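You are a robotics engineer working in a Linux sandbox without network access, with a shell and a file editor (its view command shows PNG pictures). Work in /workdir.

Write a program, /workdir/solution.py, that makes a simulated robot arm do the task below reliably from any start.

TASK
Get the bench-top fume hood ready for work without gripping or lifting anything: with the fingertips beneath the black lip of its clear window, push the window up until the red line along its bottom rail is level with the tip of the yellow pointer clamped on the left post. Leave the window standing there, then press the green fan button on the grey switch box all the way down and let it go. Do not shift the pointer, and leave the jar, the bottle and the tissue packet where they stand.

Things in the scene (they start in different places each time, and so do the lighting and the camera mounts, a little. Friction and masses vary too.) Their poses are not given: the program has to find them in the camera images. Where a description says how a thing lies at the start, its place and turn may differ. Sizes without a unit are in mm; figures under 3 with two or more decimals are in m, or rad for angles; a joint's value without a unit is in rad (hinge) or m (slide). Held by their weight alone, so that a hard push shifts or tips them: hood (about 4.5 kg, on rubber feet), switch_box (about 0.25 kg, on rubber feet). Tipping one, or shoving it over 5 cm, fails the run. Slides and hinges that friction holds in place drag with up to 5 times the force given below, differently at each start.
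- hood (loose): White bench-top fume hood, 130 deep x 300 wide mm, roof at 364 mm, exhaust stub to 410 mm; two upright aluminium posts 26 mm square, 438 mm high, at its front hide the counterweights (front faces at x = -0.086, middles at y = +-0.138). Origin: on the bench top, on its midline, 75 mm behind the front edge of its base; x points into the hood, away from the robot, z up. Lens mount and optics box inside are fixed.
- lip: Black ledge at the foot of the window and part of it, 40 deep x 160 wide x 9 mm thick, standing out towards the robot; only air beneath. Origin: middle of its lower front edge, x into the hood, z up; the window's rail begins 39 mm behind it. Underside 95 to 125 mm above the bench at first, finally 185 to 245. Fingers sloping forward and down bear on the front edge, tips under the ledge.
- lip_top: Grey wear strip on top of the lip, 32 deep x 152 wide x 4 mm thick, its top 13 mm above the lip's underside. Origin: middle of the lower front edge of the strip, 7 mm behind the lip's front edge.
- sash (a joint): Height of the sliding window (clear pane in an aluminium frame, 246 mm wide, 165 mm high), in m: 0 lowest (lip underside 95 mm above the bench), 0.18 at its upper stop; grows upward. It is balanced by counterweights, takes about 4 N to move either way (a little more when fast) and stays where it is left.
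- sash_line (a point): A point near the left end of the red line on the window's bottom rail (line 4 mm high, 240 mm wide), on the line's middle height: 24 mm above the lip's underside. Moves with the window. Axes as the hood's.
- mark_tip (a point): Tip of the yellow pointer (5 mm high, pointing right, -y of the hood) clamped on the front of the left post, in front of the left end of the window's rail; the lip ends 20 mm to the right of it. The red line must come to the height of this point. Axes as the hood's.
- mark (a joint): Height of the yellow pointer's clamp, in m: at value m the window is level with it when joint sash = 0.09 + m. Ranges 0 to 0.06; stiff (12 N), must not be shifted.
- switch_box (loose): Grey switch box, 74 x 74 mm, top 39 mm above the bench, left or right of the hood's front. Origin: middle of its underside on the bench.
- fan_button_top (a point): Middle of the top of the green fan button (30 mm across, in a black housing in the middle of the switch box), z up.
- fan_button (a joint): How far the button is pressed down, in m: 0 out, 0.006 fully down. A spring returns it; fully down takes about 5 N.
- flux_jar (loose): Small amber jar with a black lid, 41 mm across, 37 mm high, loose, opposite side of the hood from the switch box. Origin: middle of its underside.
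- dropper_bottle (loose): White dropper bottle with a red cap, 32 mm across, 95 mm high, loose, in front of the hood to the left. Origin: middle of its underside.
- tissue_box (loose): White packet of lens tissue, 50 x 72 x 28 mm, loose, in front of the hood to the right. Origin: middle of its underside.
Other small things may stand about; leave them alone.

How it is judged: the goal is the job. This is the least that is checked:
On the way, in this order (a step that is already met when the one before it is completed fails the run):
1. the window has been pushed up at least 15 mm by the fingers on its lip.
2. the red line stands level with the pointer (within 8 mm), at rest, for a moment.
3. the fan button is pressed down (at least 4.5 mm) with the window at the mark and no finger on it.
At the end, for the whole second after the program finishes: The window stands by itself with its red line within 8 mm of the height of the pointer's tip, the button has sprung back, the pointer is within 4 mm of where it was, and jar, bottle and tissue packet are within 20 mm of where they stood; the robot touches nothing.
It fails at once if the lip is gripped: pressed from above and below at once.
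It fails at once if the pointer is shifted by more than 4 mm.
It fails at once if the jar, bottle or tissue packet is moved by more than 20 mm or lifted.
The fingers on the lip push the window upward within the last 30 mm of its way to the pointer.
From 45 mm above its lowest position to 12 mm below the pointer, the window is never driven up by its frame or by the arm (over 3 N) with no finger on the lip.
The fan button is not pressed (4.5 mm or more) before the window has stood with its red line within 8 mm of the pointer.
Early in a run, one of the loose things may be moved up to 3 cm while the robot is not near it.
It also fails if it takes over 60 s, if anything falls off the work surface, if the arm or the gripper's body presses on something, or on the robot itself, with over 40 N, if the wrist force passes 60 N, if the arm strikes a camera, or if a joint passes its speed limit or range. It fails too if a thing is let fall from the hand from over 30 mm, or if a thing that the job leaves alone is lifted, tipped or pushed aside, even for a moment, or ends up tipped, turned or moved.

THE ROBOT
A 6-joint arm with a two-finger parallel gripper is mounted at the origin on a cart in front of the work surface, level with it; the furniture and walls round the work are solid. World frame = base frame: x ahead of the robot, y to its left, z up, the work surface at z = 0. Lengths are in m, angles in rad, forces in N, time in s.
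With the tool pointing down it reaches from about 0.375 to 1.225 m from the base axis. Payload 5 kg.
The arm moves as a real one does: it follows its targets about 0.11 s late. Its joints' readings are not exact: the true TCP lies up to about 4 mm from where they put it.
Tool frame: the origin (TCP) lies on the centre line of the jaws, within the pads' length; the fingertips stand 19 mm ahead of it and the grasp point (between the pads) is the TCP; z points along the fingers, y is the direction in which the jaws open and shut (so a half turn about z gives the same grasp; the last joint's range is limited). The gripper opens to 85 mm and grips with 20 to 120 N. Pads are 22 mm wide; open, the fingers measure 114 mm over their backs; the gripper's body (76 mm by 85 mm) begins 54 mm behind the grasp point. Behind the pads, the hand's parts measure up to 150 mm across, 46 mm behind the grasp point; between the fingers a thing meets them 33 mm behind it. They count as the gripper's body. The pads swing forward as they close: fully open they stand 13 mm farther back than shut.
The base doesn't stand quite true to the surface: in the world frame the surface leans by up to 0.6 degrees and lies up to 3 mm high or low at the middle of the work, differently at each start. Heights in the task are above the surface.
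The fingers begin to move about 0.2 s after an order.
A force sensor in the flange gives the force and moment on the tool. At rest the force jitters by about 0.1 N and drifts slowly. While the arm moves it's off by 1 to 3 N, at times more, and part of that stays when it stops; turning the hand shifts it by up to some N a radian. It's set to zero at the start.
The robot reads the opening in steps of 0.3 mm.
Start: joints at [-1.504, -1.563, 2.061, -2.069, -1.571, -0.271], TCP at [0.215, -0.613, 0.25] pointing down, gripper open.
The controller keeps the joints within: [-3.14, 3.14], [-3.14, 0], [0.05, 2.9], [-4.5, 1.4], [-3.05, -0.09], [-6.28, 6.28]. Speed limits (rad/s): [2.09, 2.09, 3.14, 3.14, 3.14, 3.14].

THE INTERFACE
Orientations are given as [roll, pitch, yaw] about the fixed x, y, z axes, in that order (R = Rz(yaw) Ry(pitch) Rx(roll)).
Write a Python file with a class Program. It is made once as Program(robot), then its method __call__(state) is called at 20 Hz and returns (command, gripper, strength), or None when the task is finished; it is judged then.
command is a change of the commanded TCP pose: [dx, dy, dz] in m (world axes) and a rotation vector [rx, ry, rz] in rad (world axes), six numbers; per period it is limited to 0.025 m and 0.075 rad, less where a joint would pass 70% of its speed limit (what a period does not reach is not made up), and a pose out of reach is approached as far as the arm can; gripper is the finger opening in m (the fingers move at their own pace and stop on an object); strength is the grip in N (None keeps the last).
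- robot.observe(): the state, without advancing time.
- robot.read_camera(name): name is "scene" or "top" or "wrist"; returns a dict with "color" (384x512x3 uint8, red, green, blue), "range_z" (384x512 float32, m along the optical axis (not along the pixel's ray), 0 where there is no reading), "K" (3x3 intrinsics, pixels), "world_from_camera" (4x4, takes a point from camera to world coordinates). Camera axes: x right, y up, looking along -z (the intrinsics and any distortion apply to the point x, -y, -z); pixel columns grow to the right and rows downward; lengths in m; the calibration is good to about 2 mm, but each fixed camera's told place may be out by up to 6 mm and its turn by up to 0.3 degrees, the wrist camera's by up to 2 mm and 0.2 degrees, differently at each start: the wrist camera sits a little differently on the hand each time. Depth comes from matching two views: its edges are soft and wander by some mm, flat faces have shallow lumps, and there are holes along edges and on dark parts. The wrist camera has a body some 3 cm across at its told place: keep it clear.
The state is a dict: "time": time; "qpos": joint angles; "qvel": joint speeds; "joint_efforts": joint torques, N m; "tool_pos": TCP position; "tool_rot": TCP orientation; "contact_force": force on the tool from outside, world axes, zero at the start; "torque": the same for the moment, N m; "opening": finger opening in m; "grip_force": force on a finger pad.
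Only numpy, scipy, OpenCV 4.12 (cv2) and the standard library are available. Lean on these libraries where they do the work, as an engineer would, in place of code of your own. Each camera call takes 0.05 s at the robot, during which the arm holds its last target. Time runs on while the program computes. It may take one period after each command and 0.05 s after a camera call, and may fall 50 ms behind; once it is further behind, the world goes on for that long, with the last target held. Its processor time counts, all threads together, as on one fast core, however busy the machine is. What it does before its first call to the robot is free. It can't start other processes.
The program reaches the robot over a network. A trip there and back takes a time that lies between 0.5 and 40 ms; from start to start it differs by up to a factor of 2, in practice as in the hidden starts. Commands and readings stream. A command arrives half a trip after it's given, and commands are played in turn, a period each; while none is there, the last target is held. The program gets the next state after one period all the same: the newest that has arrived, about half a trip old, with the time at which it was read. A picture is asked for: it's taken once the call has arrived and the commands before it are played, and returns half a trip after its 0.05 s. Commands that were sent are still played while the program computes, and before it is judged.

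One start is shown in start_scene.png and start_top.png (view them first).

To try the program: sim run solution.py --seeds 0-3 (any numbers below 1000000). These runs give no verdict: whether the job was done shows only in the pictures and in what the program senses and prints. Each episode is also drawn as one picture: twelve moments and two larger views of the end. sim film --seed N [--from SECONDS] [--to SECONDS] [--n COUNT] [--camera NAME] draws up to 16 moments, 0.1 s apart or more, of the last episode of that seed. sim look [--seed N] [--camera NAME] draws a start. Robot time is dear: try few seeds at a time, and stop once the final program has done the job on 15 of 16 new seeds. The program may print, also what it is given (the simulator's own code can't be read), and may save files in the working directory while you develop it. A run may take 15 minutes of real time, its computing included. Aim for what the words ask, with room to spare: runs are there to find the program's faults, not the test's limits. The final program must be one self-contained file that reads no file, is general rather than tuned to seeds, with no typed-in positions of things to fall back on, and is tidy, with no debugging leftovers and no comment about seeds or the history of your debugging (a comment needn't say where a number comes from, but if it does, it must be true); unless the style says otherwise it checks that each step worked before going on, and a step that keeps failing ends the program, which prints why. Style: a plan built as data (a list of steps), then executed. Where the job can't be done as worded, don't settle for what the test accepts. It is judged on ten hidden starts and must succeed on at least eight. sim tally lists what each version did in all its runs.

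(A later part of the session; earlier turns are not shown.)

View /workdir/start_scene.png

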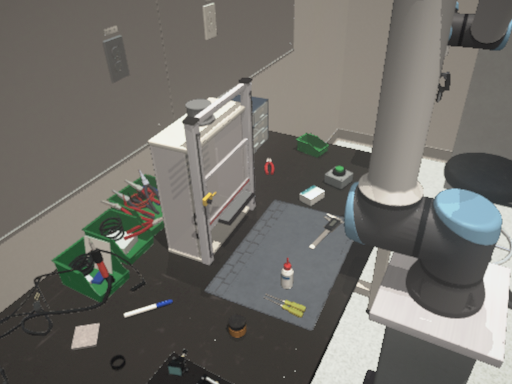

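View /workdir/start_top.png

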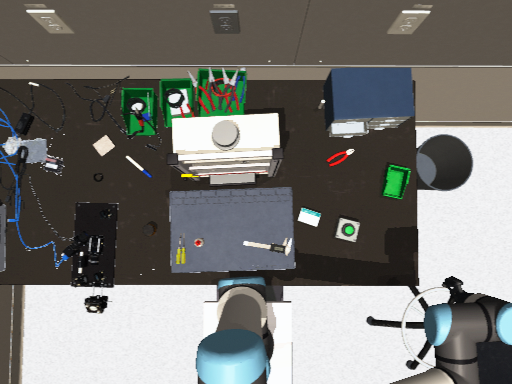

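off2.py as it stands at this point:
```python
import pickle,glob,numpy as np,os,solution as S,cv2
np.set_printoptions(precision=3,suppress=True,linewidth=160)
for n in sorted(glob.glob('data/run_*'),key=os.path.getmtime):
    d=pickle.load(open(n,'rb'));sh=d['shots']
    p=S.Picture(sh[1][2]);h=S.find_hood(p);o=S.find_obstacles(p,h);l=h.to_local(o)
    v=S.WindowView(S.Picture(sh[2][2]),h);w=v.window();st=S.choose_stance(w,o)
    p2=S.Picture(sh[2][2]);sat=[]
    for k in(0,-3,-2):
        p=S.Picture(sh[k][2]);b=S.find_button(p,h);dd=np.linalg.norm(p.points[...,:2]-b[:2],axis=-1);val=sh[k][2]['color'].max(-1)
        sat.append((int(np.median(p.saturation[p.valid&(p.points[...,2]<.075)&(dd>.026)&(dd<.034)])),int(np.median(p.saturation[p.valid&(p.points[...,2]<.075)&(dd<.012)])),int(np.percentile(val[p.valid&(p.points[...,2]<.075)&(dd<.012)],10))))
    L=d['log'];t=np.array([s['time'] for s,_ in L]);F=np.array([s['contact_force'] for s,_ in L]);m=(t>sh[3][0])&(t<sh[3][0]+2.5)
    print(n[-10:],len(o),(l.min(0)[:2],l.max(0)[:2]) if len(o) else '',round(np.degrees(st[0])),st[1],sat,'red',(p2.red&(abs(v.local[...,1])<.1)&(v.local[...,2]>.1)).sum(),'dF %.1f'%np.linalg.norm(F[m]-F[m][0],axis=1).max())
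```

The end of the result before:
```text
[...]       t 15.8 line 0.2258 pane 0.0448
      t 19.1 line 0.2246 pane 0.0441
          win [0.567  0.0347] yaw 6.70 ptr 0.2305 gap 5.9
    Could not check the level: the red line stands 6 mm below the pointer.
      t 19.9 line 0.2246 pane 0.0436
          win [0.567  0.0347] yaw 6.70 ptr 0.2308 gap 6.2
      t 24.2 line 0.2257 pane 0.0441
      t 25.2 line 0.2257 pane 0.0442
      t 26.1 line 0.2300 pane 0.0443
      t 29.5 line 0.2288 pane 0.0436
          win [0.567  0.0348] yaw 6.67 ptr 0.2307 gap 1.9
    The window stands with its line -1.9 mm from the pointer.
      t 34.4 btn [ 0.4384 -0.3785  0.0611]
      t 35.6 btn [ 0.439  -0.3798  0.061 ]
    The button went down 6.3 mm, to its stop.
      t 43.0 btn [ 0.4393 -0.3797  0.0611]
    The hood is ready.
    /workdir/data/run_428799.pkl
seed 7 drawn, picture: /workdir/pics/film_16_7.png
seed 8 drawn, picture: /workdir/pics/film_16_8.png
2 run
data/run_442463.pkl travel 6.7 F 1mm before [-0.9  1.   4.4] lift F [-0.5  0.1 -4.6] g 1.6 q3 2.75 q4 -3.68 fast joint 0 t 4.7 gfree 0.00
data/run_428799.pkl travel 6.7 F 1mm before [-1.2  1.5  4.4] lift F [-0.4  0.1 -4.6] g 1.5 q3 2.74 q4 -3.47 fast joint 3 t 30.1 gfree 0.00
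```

```bash
cd /workdir; cat solution.py
```

```bash
cd /workdir; sim film --seed 8 --from 8.5 --to 19 --n 12 --camera wrist
```

```text
"""Raise the fume hood's window to the yellow pointer, then press the fan button.

The top camera finds the hood and the switch box roughly; the wrist camera measures them from close by.
The shut fingers, sloping forward and down, push the window's lip up from beneath.
The job is the list PLAN at the end of this file. Lengths are in m, angles in rad, forces in N.
"""
import itertools
from dataclasses import dataclass
from typing import Callable, Optional

import cv2
import numpy as np
from scipy.spatial.transform import Rotation

PERIOD = 0.05
UP = np.array([0.0, 0.0, 1.0])

# Hood.
ROOF_HEIGHT = 0.364
ROOF_WIDTH = 0.300
ROOF_TO_LIP = 0.122        # middle of the roof to the lip's front edge
LINE_AHEAD = 0.0046        # red line in front of the pane
POINTER_AHEAD = 0.0185     # middle of the pointer in front of the pane
LIP_AHEAD = LINE_AHEAD + 0.039
LINE_ABOVE_LIP = 0.024
POINTER_LEFT = 0.100       # pointer's tip from the middle of the lip
POINTER_HEIGHTS = (0.195, 0.285)

# Other things.
BUTTON_DIAMETER = 0.030
BUTTON_TRAVEL = 0.006
BOTTLE_HEIGHT = 0.095

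# Hand.
FINGERTIP = 0.019          # ahead of the TCP
PAD_HALF_WIDTH = 0.011
BODY_RADIUS = 0.047        # of a cylinder round the gripper's body and the last joint
BODY_START = 0.046         # behind the TCP
WRIST_BEHIND = 0.270       # the fifth joint's axis behind the TCP
GRIP = 60.0

# Pushing the window.
SLOPES = np.radians([37, 41, 45, 49])  # of the fingers; any flatter and the wrist nears the bench
PUSH_PLACES = (0.0, -0.045, 0.045)     # to the left of the middle of the lip
OBSTACLE_CLEARANCE = 0.035
WRIST_FROM_BASE = 0.262    # any nearer to the base's axis and the arm folds up too tightly
BEAR_BEHIND_TCP = 0.004    # where the lip's edge first meets the pads
LIP_CLEARANCE = 0.010
INSERTION = 0.030          # how far the fingers slide in along their length
DRAW_BACK = 0.05           # per unit of rise: the pads' friction then cancels the slope's forward shove
STOP_SHORT = 0.010
AIM_TOLERANCE = 0.001
LOW_TOLERANCE = 0.003
HIGH_TOLERANCE = 0.006

# Forces.
TRAVEL_FORCE = 25.0
NEAR_FORCE = 8.0
PUSH_FORCE = 38.0
PRESS_FORCE = 10.0
TOUCH_FORCE = 0.3          # on a finger pad


class StepFailed(Exception):
    """A step did not work, but may on another try."""


class Hopeless(StepFailed):
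    """A step did not work, and another try would not help."""


def require(condition, reason):
    if not condition:
        raise StepFailed(reason)


def hand_rotation(yaw, slope):
    """Fingers heading along yaw and sloping down by slope, jaws level, wrist camera on the upper side."""
    return Rotation.from_euler("ZYZ", [yaw, np.pi / 2 + slope, np.pi])


# ---------------------------------------------------------------------------------------------- seeing

@dataclass
class Frame:
    """An upright frame on the bench: x into the hood, y to the left, z the world's height."""
    origin: np.ndarray
    yaw: float

    @property
    def axes(self):
        return Rotation.from_euler("z", self.yaw).as_matrix()

    def to_world(self, point):
        return self.origin + self.axes @ point

    def to_local(self, points):
        return (points - self.origin) @ self.axes


@dataclass
class Window:
    frame: Frame           # origin below the middle of the lip's front edge
    line_height: float
    pointer_height: float

    @property
    def lip_height(self):
        return self.line_height - LINE_ABOVE_LIP

    @property
    def gap(self):
        """How far the red line is below the pointer."""
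        return self.pointer_height - self.line_height


class Picture:
    """A camera's picture with a ray, a world point and a colour class for each pixel."""

    def __init__(self, shot):
        depth, K, pose = shot["range_z"], shot["K"], shot["world_from_camera"]
        rows, cols = np.indices(depth.shape)
        rays = np.stack([(cols - K[0, 2]) / K[0, 0], (K[1, 2] - rows) / K[1, 1], -np.ones(depth.shape)], -1)
        self.focal = K[0, 0]
        self.depth = depth
        self.valid = depth > 0
        self.eye = pose[:3, 3]
        self.rays = rays @ pose[:3, :3].T
        self.points = self.eye + self.rays * depth[..., None]
        hue, self.saturation, value = cv2.split(cv2.cvtColor(shot["color"], cv2.COLOR_RGB2HSV))
        vivid = (self.saturation > 100) & (value > 35)
        self.red = vivid & ((hue < 9) | (hue > 170))
        self.yellow = vivid & (hue > 17) & (hue < 36) & (self.saturation > 140)
        self.green = vivid & (hue > 48) & (hue < 82)

    def on_plane(self, mask, normal, offset):
        """Where the masked pixels' rays meet the plane normal . p = offset."""
        rays = self.rays[mask]
        return self.eye + rays * ((offset - normal @ self.eye) / (rays @ normal))[:, None]


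def blobs(mask, min_area):
    """The mask's connected parts, largest first."""
    _, labels, stats, _ = cv2.connectedComponentsWithStats(mask.astype(np.uint8))
    areas = stats[1:, cv2.CC_STAT_AREA]
    return [labels == i + 1 for i in np.argsort(-areas) if areas[i] >= min_area]


def find_hood(picture):
    """The window's frame, roughly, from the hood's roof as seen from above."""
    level = picture.valid & (np.abs(picture.points[..., 2] - ROOF_HEIGHT) < 0.018)
    level = cv2.morphologyEx(level.astype(np.uint8), cv2.MORPH_OPEN, np.ones((3, 3), np.uint8))
    for roof in blobs(level, 1000):
        centre, size, angle = cv2.minAreaRect(picture.points[roof][:, :2].astype(np.float32))
        if abs(max(size) - ROOF_WIDTH) < 0.035 and 0.08 < min(size) < 0.17:
            middle = Frame(np.array([*centre, 0.0]), np.radians((angle + 45) % 90 - 45))
            return Frame(middle.to_world([-ROOF_TO_LIP, 0.0, 0.0]), middle.yaw)
    raise StepFailed("the hood's roof is not in the top camera's picture")


def find_obstacles(picture, hood):
    """Points on top of whatever stands tall before the hood. Depth misses a thin tip, so each is given
    at least the bottle's height."""
    x, y, z = np.moveaxis(hood.to_local(picture.points), -1, 0)
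    tall = picture.valid & (x > -0.24) & (x < -0.04) & (np.abs(y) < 0.2) & (z > 0.05) & (z < 0.15)
    tall = cv2.morphologyEx(tall.astype(np.uint8), cv2.MORPH_OPEN, np.ones((3, 3), np.uint8))
    points = picture.points[tall > 0]
    points[:, 2] = np.maximum(points[:, 2], BOTTLE_HEIGHT)
    return points


def fit_pane(points):
    """The plane x = a + b y + c z through most of the points, as (a, b, c)."""
    design = np.column_stack([np.ones(len(points)), points[:, 1:]])
    keep = np.ones(len(points), bool)
    for margin in (0.008, 0.004, 0.002):
        plane = np.linalg.lstsq(design[keep], points[keep, 0], rcond=None)[0]
        keep = np.abs(design @ plane - points[:, 0]) < margin
        require(keep.mean() > 0.5, "the window's pane does not look flat")
    return plane


class WindowView:
    """The window in a wrist picture, in a frame that is right to some cm.

    The line and the pointer are too thin for their depth to be trusted, so they are placed where
    their pixels' rays meet planes parallel to the pane.
    """

    def __init__(self, picture, frame):
        self.picture, self.frame = picture, frame
        self.local = frame.to_local(picture.points)
        x, y, z = np.moveaxis(self.local, -1, 0)
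        front = picture.valid & (np.abs(x - LIP_AHEAD) < 0.06) & (np.abs(y) < 0.10) & (z > 0.10)

        red = picture.red & front
        require(red.sum() > 80, "the red line is not in view")
        line_x, _, line_z = np.median(self.local[red], axis=0)
        pane = front & (np.abs(x - line_x) < 0.018) & (np.abs(y) < 0.08) & (z > line_z + 0.02) & (z < line_z + 0.11)
        require(pane.sum() > 2000, "the window's pane is not in view")
        self.pane = fit_pane(self.local[pane][::5])

        line = self.before_pane(red, LINE_AHEAD)
        line = line[np.abs(line[:, 2] - line_z) < 0.008]
        require(len(line) > 60, "the red line does not lie on the window")
        self.line_height = line[line[:, 1] > line[:, 1].max() - 0.07, 2].mean()

    def before_pane(self, mask, distance):
        a, b, c = self.pane
        normal = self.frame.axes @ [1.0, -b, -c]
        return self.frame.to_local(self.picture.on_plane(mask, normal, a + normal @ self.frame.origin - distance))

    def pointer_tip(self):
        """The tip's y and its height."""
        _, y, z = np.moveaxis(self.local, -1, 0)
        yellow = self.picture.yellow & self.picture.valid & (z > POINTER_HEIGHTS[0] - 0.04) & (y > 0.0)
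        parts = blobs(cv2.dilate(yellow.astype(np.uint8), np.ones((5, 5), np.uint8)), 100)
        require(parts, "the yellow pointer is not in view")
        pointer = self.before_pane(parts[0] & self.picture.yellow, POINTER_AHEAD)
        tip_y = np.percentile(pointer[:, 1], 0.5)
        heights = pointer[pointer[:, 1] < tip_y + 0.008, 2]
        require(np.ptp(heights) < 0.024 and POINTER_HEIGHTS[0] < heights.mean() < POINTER_HEIGHTS[1],
                "the yellow thing in view does not look like the pointer's tip")
        return tip_y, heights.mean()

    def window(self):
        a, b, c = self.pane
        tip_y, pointer_height = self.pointer_tip()
        y = tip_y - POINTER_LEFT
        middle = Frame(self.frame.to_world([a + b * y + c * self.line_height, y, 0.0]), self.frame.yaw - np.arctan(b))
        return Window(Frame(middle.to_world([-LIP_AHEAD, 0.0, 0.0]), middle.yaw), self.line_height, pointer_height)


def find_button(picture, hood):
    """The middle of the top of the green button: a disc of the right size on a grey box before the hood."""
    found = []
    for blob in blobs(picture.green, 25):
        solid = blob & picture.valid
        if solid.sum() < 0.4 * blob.sum():
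            continue
        height = np.percentile(picture.points[solid][:, 2], 60)
        if not 0.035 < height < 0.085:
            continue
        cap = blob & ~(solid & (picture.points[..., 2] < height - 0.003))
        outline = picture.on_plane(cap, UP, height)[:, :2].astype(np.float32)
        centre, radius = cv2.minEnclosingCircle(outline)
        top = np.array([*centre, height])
        ahead, left, _ = hood.to_local(top)
        misfit = abs(2 * radius - BUTTON_DIAMETER)
        if misfit > 0.012 or ahead > 0.08 or abs(left) > 0.65:
            continue
        distance = np.linalg.norm(picture.points[..., :2] - top[:2], axis=-1)
        lid = picture.valid & (distance > 0.026) & (distance < 0.034) & (picture.points[..., 2] < height)
        if lid.any() and np.median(picture.saturation[lid]) < 70 and np.median(picture.points[lid][:, 2]) > 0.02:
            found.append((misfit, top))
    require(found, "the green button is not in view")
    return min(found, key=lambda candidate: candidate[0])[1]


# ---------------------------------------------------------------------------------------------- moving

def pose_beneath_lip(window, slope, place):
    """The hand's pose with its pads a little below the lip's front edge."""
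    rotation = hand_rotation(window.frame.yaw, slope)
    below_edge = window.frame.to_world([0.0, place, window.lip_height - LIP_CLEARANCE])
    return below_edge + rotation.apply([-PAD_HALF_WIDTH, 0.0, BEAR_BEHIND_TCP]), rotation


def choose_stance(window, obstacles):
    """The flattest slope, and the place on the lip, that keep the hand clear of obstacles and of the base."""
    def room(stance):
        position, rotation = pose_beneath_lip(window, *stance)
        wrist = position - rotation.apply([0.0, 0.0, WRIST_BEHIND + INSERTION])
        x, y, z = ((obstacles - position) @ rotation.as_matrix()).T
        distances = np.hypot(np.maximum(np.hypot(x, y) - BODY_RADIUS, 0.0), np.maximum(z + BODY_START, 0.0))
        return min(np.hypot(*wrist[:2]) - WRIST_FROM_BASE, distances.min(initial=1.0) - OBSTACLE_CLEARANCE, 0.0)

    return max(itertools.product(SLOPES, PUSH_PLACES), key=room)


class Arm:
    """Keeps the commanded pose. Its moves are generators that yield one command per period."""

    def __init__(self, state):
        self.state = state
        self.accept_pose()

    def accept_pose(self):
        """Take the measured pose as the commanded one; true for an arm at rest that touches nothing."""
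        self.position = np.array(self.state["tool_pos"])
        self.rotation = Rotation.from_euler("xyz", self.state["tool_rot"])

    @property
    def force(self):
        return np.array(self.state["contact_force"])

    def command(self, position, rotation):
        change = np.concatenate([position - self.position, (rotation * self.rotation.inv()).as_rotvec()])
        self.position, self.rotation = position, rotation
        return change, 0.0, GRIP

    def hold(self, seconds):
        for _ in range(round(seconds / PERIOD)):
            yield self.command(self.position, self.rotation)

    def resting_force(self):
        readings = []
        for _ in range(4):
            yield from self.hold(PERIOD)
            readings.append(self.force)
        return np.mean(readings, axis=0)

    def glide(self, position, rotation, speed, force_limit, unloaded=None):
        """Move in a straight line, starting and ending gently; fail on a force above the limit."""
        start, start_rotation = self.position, self.rotation
        unloaded = self.force if unloaded is None else unloaded
        turn = (rotation * start_rotation.inv()).as_rotvec()
        seconds = max(1.5 * np.linalg.norm(position - start) / speed, 1.5 * np.linalg.norm(turn) / 0.65, 0.4)
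        for t in np.linspace(0.0, 1.0, int(np.ceil(seconds / PERIOD)) + 1)[1:]:
            load = np.linalg.norm(self.force - unloaded)
            require(load < force_limit, f"the hand met a force of {load:.0f} N")
            share = t * t * (3 - 2 * t)
            yield self.command(start + share * (position - start), Rotation.from_rotvec(share * turn) * start_rotation)

    def move(self, position, rotation, speed=0.3, force_limit=TRAVEL_FORCE):
        """Glide through free space, come to rest and check that the hand got there."""
        for _ in range(2):
            yield from self.glide(position, rotation, speed, force_limit)
            yield from self.hold(0.35)
            miss = np.linalg.norm(self.state["tool_pos"] - position)
            twist = (Rotation.from_euler("xyz", self.state["tool_rot"]) * rotation.inv()).magnitude()
            if miss < 0.002 and twist < 0.01:
                return
            yield from self.hold(0.3)
            self.accept_pose()
        raise StepFailed(f"the hand stopped {miss * 1000:.0f} mm and {twist:.2f} rad short of its target")


# ---------------------------------------------------------------------------------------------- the steps

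class Job:
    """What is known of the scene, and the steps of the plan. Each raises StepFailed if it did not work."""

    def __init__(self, robot, arm):
        self.robot = robot
        self.arm = arm
        self.hood = None
        self.obstacles = None
        self.window = None
        self.slope = None
        self.place = None
        self.button = None

    def look(self, camera):
        return Picture(self.robot.read_camera(camera))

    def measure_window(self):
        self.window = WindowView(self.look("wrist"), self.hood).window()
        self.hood = self.window.frame

    def before_hood(self, point, slope):
        return self.hood.to_world(point), hand_rotation(self.hood.yaw, slope)

    def above_button(self, height):
        """Fingers straight down with their tips this far above the button, camera away from the base."""
        yaw = np.arctan2(self.button[1], self.button[0])
        return self.button + (height + FINGERTIP) * UP, hand_rotation(yaw, np.pi / 2)

    def survey(self):
        yield from self.arm.hold(0.1)
        picture = self.look("top")
        self.hood = find_hood(picture)
        self.button = find_button(picture, self.hood)

    def approach_hood(self):
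        """Stop on the way to look again from above, in case something has been moved."""
        yield from self.arm.move(*self.before_hood([-0.15, -0.33, 0.32], np.radians(70)))
        picture = self.look("top")
        self.hood = find_hood(picture)
        self.obstacles = find_obstacles(picture, self.hood)
        yield from self.arm.move(*self.before_hood([-0.08, 0.05, 0.28], np.radians(47)))
        require(self.arm.state["opening"] < 0.002, "the fingers did not shut")

    def sight_window(self):
        yield from self.arm.hold(0.1)
        self.measure_window()
        self.slope, self.place = choose_stance(self.window, self.obstacles)

    def inspect_window(self):
        """Measure from close by, with the hand sloping as it does under the lip."""
        height = max(self.window.pointer_height - 0.04, self.window.lip_height + 0.02)
        yield from self.arm.move(*self.before_hood([-0.04, 0.07, height], self.slope), speed=0.15)
        self.measure_window()

    def hook_lip(self):
        """Slide the fingertips in beneath the lip without touching it."""
        beneath, rotation = pose_beneath_lip(self.window, self.slope, self.place)
        outside = beneath - rotation.apply([0.0, 0.0, INSERTION])
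        yield from self.arm.move(outside, rotation, speed=0.12, force_limit=NEAR_FORCE)
        yield from self.arm.move(beneath, rotation, speed=0.05, force_limit=NEAR_FORCE)

    def push_window(self):
        """Push up to just short of the pointer, then close the gap that the camera still shows."""
        unloaded = yield from self.arm.resting_force()
        stroke = (UP - DRAW_BACK * self.hood.axes[:, 0]) / (1 - DRAW_BACK * np.tan(self.slope))
        rise, slack = self.window.gap - STOP_SHORT, LIP_CLEARANCE
        for _ in range(8):
            expected = self.window.line_height + rise
            target = self.arm.position + (rise + slack) * stroke
            yield from self.arm.glide(target, self.arm.rotation, 0.05 if rise > 0.03 else 0.02, PUSH_FORCE, unloaded)
            yield from self.arm.hold(0.4)
            self.window.line_height = WindowView(self.look("wrist"), self.hood).line_height
            require(self.window.line_height > expected - 0.015, "the window did not follow the fingers")
            if self.window.gap < AIM_TOLERANCE:
                return
            rise, slack = self.window.gap, 0.0
        raise StepFailed(f"the red line stays {self.window.gap * 1000:.0f} mm below the pointer")

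    def draw_fingers_out(self):
        depth = max(self.hood.to_local(self.arm.position)[0] + 0.035, 0.0)
        outside = self.arm.position - self.arm.rotation.apply([0.0, 0.0, depth / np.cos(self.slope)])
        yield from self.arm.move(outside, self.arm.rotation, speed=0.08)

    def leave_lip(self):
        yield from self.arm.glide(self.arm.position - LIP_CLEARANCE * UP, self.arm.rotation, 0.04, np.inf)
        yield from self.arm.hold(0.2)
        yield from self.draw_fingers_out()

    def check_level(self):
        yield from self.inspect_window()
        gap = self.window.gap
        if gap < -HIGH_TOLERANCE:
            raise Hopeless(f"the red line stands {-gap * 1000:.0f} mm above the pointer")
        require(gap < LOW_TOLERANCE, f"the red line stands {gap * 1000:.0f} mm below the pointer")
        print(f"The window stands with its line {-gap * 1000:+.1f} mm from the pointer.")

    def approach_box(self):
        side = np.sign(self.hood.to_local(self.button)[1])
        yield from self.arm.move(*self.before_hood([-0.12, 0.12 * side, 0.30], np.radians(65)))
        yield from self.arm.move(*self.above_button(0.15))

    def sight_button(self):
        yield from self.arm.move(*self.above_button(0.15))
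        self.button = find_button(self.look("wrist"), self.hood)
        yield from self.arm.move(*self.above_button(0.07), speed=0.15)
        self.button = find_button(self.look("wrist"), self.hood)

    def press_button(self):
        """Press until the force stays well above the spring's, which means that the button is at its stop."""
        yield from self.arm.move(*self.above_button(0.008), speed=0.1, force_limit=NEAR_FORCE)
        unloaded = yield from self.arm.resting_force()
        lowest = self.above_button(-BUTTON_TRAVEL - 0.008)[0][2]
        touched_at, held = None, 0.0
        while held < 0.5:
            require(self.arm.position[2] > lowest, "the fingers did not meet the button's stop")
            load = (self.arm.force - unloaded)[2]
            if touched_at is None and (self.arm.state["grip_force"] > TOUCH_FORCE or load > PRESS_FORCE / 2):
                touched_at = self.arm.state["tool_pos"][2]
            if load > PRESS_FORCE:
                speed, held = 0.0, held + PERIOD
            else:
                speed, held = 0.008 if touched_at is None else 0.0025, 0.0
            yield self.arm.command(self.arm.position - speed * PERIOD * UP, self.arm.rotation)
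        travel = touched_at - self.arm.state["tool_pos"][2]
        require(travel > BUTTON_TRAVEL - 0.001, f"the button went down only {travel * 1000:.1f} mm")
        print(f"The button went down {travel * 1000:.1f} mm, to its stop.")

    def leave_button(self):
        yield from self.arm.glide(self.arm.position + 0.012 * UP, self.arm.rotation, 0.03, np.inf)
        yield from self.arm.move(*self.above_button(0.07), speed=0.15)

    def check_button(self):
        yield from self.arm.hold(0.2)
        sunk = self.button[2] - find_button(self.look("wrist"), self.hood)[2]
        require(sunk < 0.002, f"the button is still {sunk * 1000:.1f} mm down")


# ---------------------------------------------------------------------------------------------- the plan

@dataclass(frozen=True)
class Step:
    name: str
    action: Callable
    recover: Optional[Callable] = None     # run after a failure, to get clear
    resume: Optional[str] = None           # the step to go on from after a failure; by default this one
    tries: int = 3


PLAN = [
    Step("survey the bench", Job.survey),
    Step("go to the hood", Job.approach_hood),
    Step("sight the window", Job.sight_window, resume="go to the hood"),
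    Step("inspect the window", Job.inspect_window),
    Step("reach under the lip", Job.hook_lip, recover=Job.draw_fingers_out, resume="inspect the window"),
    Step("push the window up", Job.push_window, recover=Job.leave_lip, resume="inspect the window"),
    Step("leave the lip", Job.leave_lip),
    Step("check the level", Job.check_level, resume="inspect the window"),
    Step("go to the switch box", Job.approach_box),
    Step("sight the button", Job.sight_button),
    Step("press the button", Job.press_button, recover=Job.leave_button, resume="sight the button"),
    Step("let the button go", Job.leave_button),
    Step("check the button", Job.check_button),
]


def execute(plan, job):
    names = [step.name for step in plan]
    failures = dict.fromkeys(names, 0)
    index = 0
    while index < len(plan):
        step = plan[index]
        try:
            yield from step.action(job)
            index += 1
            continue
        except StepFailed as failure:
            print(f"Could not {step.name}: {failure}.")
            failures[step.name] += step.tries if isinstance(failure, Hopeless) else 1
        if step.recover:
            try:
                yield from step.recover(job)
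            except StepFailed as failure:
                print(f"Giving up: could not get clear, as {failure}.")
                return
        if failures[step.name] >= step.tries:
            print(f"Giving up on the step '{step.name}'.")
            return
        index = names.index(step.resume or step.name)
    print("The hood is ready.")


class Program:
    def __init__(self, robot):
        self.arm = Arm(robot.observe())
        self.commands = execute(PLAN, Job(robot, self.arm))

    def __call__(self, state):
        self.arm.state = state
        return next(self.commands, None)
```

```text
picture: /workdir/pics/part_0_8.png
```

View /workdir/pics/part_0_8.png

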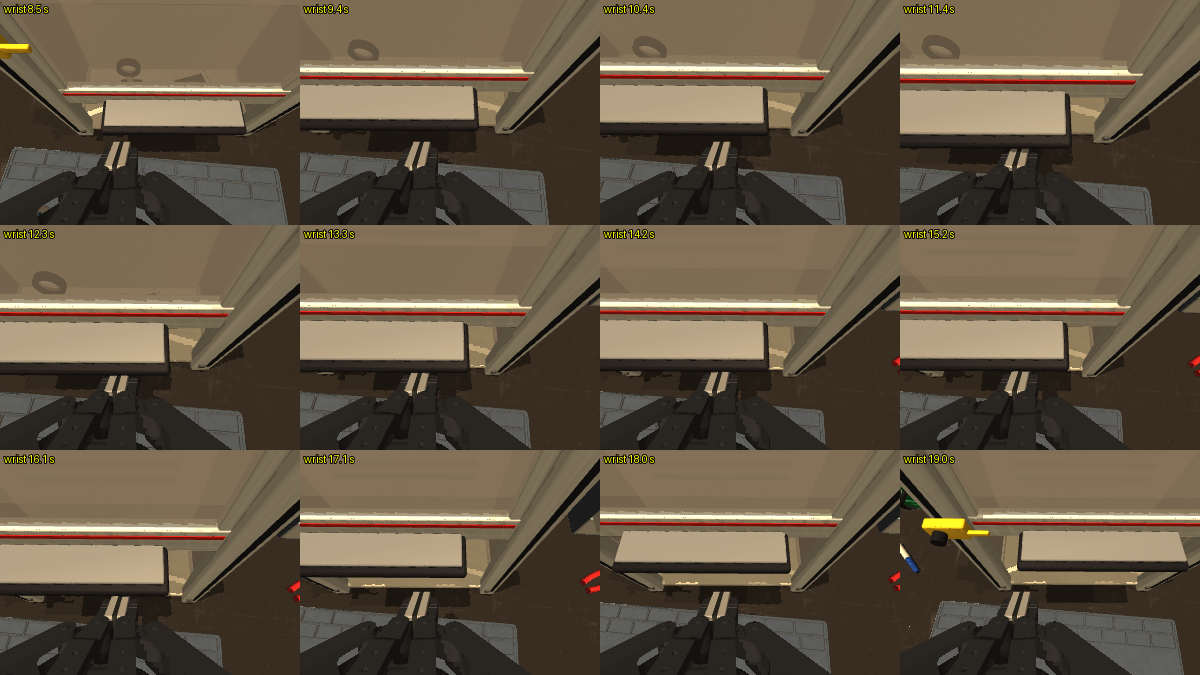

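```bash
cd /workdir; sed -i '/self.focal = /d;/self.depth = depth/d' solution.py; python3 off2.py | tail -1; cat > c.py <<'E'
import pickle,glob,numpy as np,os,solution as S,cv2
for n in sorted(glob.glob('data/run_*'),key=os.path.getmtime):
    sh=pickle.load(open(n,'rb'))['shots'];h=S.find_hood(S.Picture(sh[1][2]));f=sh[3][2];p=S.Picture(f);v=S.WindowView(p,h)
    hsv=cv2.cvtColor(f['color'],cv2.COLOR_RGB2HSV);x,y,z=np.moveaxis(v.local,-1,0)
    fr=p.valid&(abs(x-.044)<.03)&(z>.1)&(abs(y)<.16);red=p.red&fr;near=cv2.dilate((p.red|p.yellow).astype(np.uint8),np.ones((7,7)))>0
    print(n[-10:],'grey hue/sat50/sat99.9',np.median(hsv[fr&~near][:,0]),np.percentile(hsv[fr&~near][:,1],[50,99.9]),'red',np.percentile(hsv[red],[10,50,90],axis=0).T.tolist(),'stray',(red&(abs(z-v.line_height)>.01)).sum(),'yel',np.percentile(hsv[p.yellow&(z>.17)],[5,50,95],axis=0).T.round().tolist())
E
python3 c.py
```

```text
428799.pkl 27 (array([-0.109,  0.168]), array([-0.094,  0.188])) 37 0.0 [(38, 192, 243), (32, 187, 149), (32, 188, 126)] red 699 dF 2.3
460381.pkl grey hue/sat50/sat99.9 17.0 [37. 44.] red [[2.0, 3.0, 5.0], [109.0, 159.0, 192.0], [136.0, 141.0, 144.0]] stray 0 yel [[22.0, 24.0, 25.0], [186.0, 255.0, 255.0], [125.0, 160.0, 198.0]]
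448569.pkl grey hue/sat50/sat99.9 10.0 [21. 59.] red [[1.0, 1.0, 2.0], [120.0, 167.0, 209.0], [106.0, 125.0, 146.0]] stray 0 yel [[24.0, 25.0, 26.0], [196.0, 255.0, 255.0], [105.0, 123.0, 202.0]]
434650.pkl grey hue/sat50/sat99.9 14.0 [21. 35.] red [[1.0, 2.0, 2.0], [116.80000000000001, 172.0, 212.0], [119.0, 147.0, 170.0]] stray 0 yel [[23.0, 24.0, 25.0], [188.0, 255.0, 255.0], [118.0, 138.0, 231.0]]
431696.pkl grey hue/sat50/sat99.9 14.0 [24. 48.] red [[1.0, 1.0, 2.0], [124.0, 170.0, 213.0], [104.0, 116.0, 149.0]] stray 0 yel [[23.0, 24.0, 25.0], [197.0, 255.0, 255.0], [90.0, 130.0, 216.0]]
424978.pkl grey hue/sat50/sat99.9 12.0 [32. 51.] red [[1.0, 2.0, 3.0], [117.0, 175.0, 218.20000000000005], [112.0, 149.0, 178.0]] stray 3 yel [[23.0, 24.0, 30.0], [200.0, 255.0, 255.0], [109.0, 134.0, 226.0]]
458985.pkl grey hue/sat50/sat99.9 20.0 [23. 46.] red [[1.0, 1.0, 2.0], [112.0, 159.0, 192.0], [123.0, 131.0, 149.0]] stray 0 yel [[23.0, 24.0, 30.0], [207.0, 255.0, 255.0], [99.0, 137.0, 209.0]]
443265.pkl grey hue/sat50/sat99.9 13.0 [15. 59.] red [[1.0, 1.0, 2.0], [120.0, 182.0, 228.0], [116.0, 124.0, 135.0]] stray 1 yel [[23.0, 24.0, 25.0], [205.0, 255.0, 255.0], [95.0, 135.0, 180.0]]
442463.pkl grey hue/sat50/sat99.9 12.0 [24. 54.] red [[1.0, 1.0, 2.0], [116.0, 171.0, 204.0], [116.0, 148.0, 175.0]] stray 0 yel [[23.0, 24.0, 27.0], [202.0, 255.0, 255.0], [108.0, 155.0, 227.0]]
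428799.pkl grey hue/sat50/sat99.9 16.0 [51. 56.] red [[2.0, 3.0, 4.0], [122.0, 175.0, 222.9000000000001], [124.0, 157.5, 186.0]] stray 0 yel [[22.0, 24.0, 31.0], [204.0, 255.0, 255.0], [118.0, 166.0, 223.0]]
```

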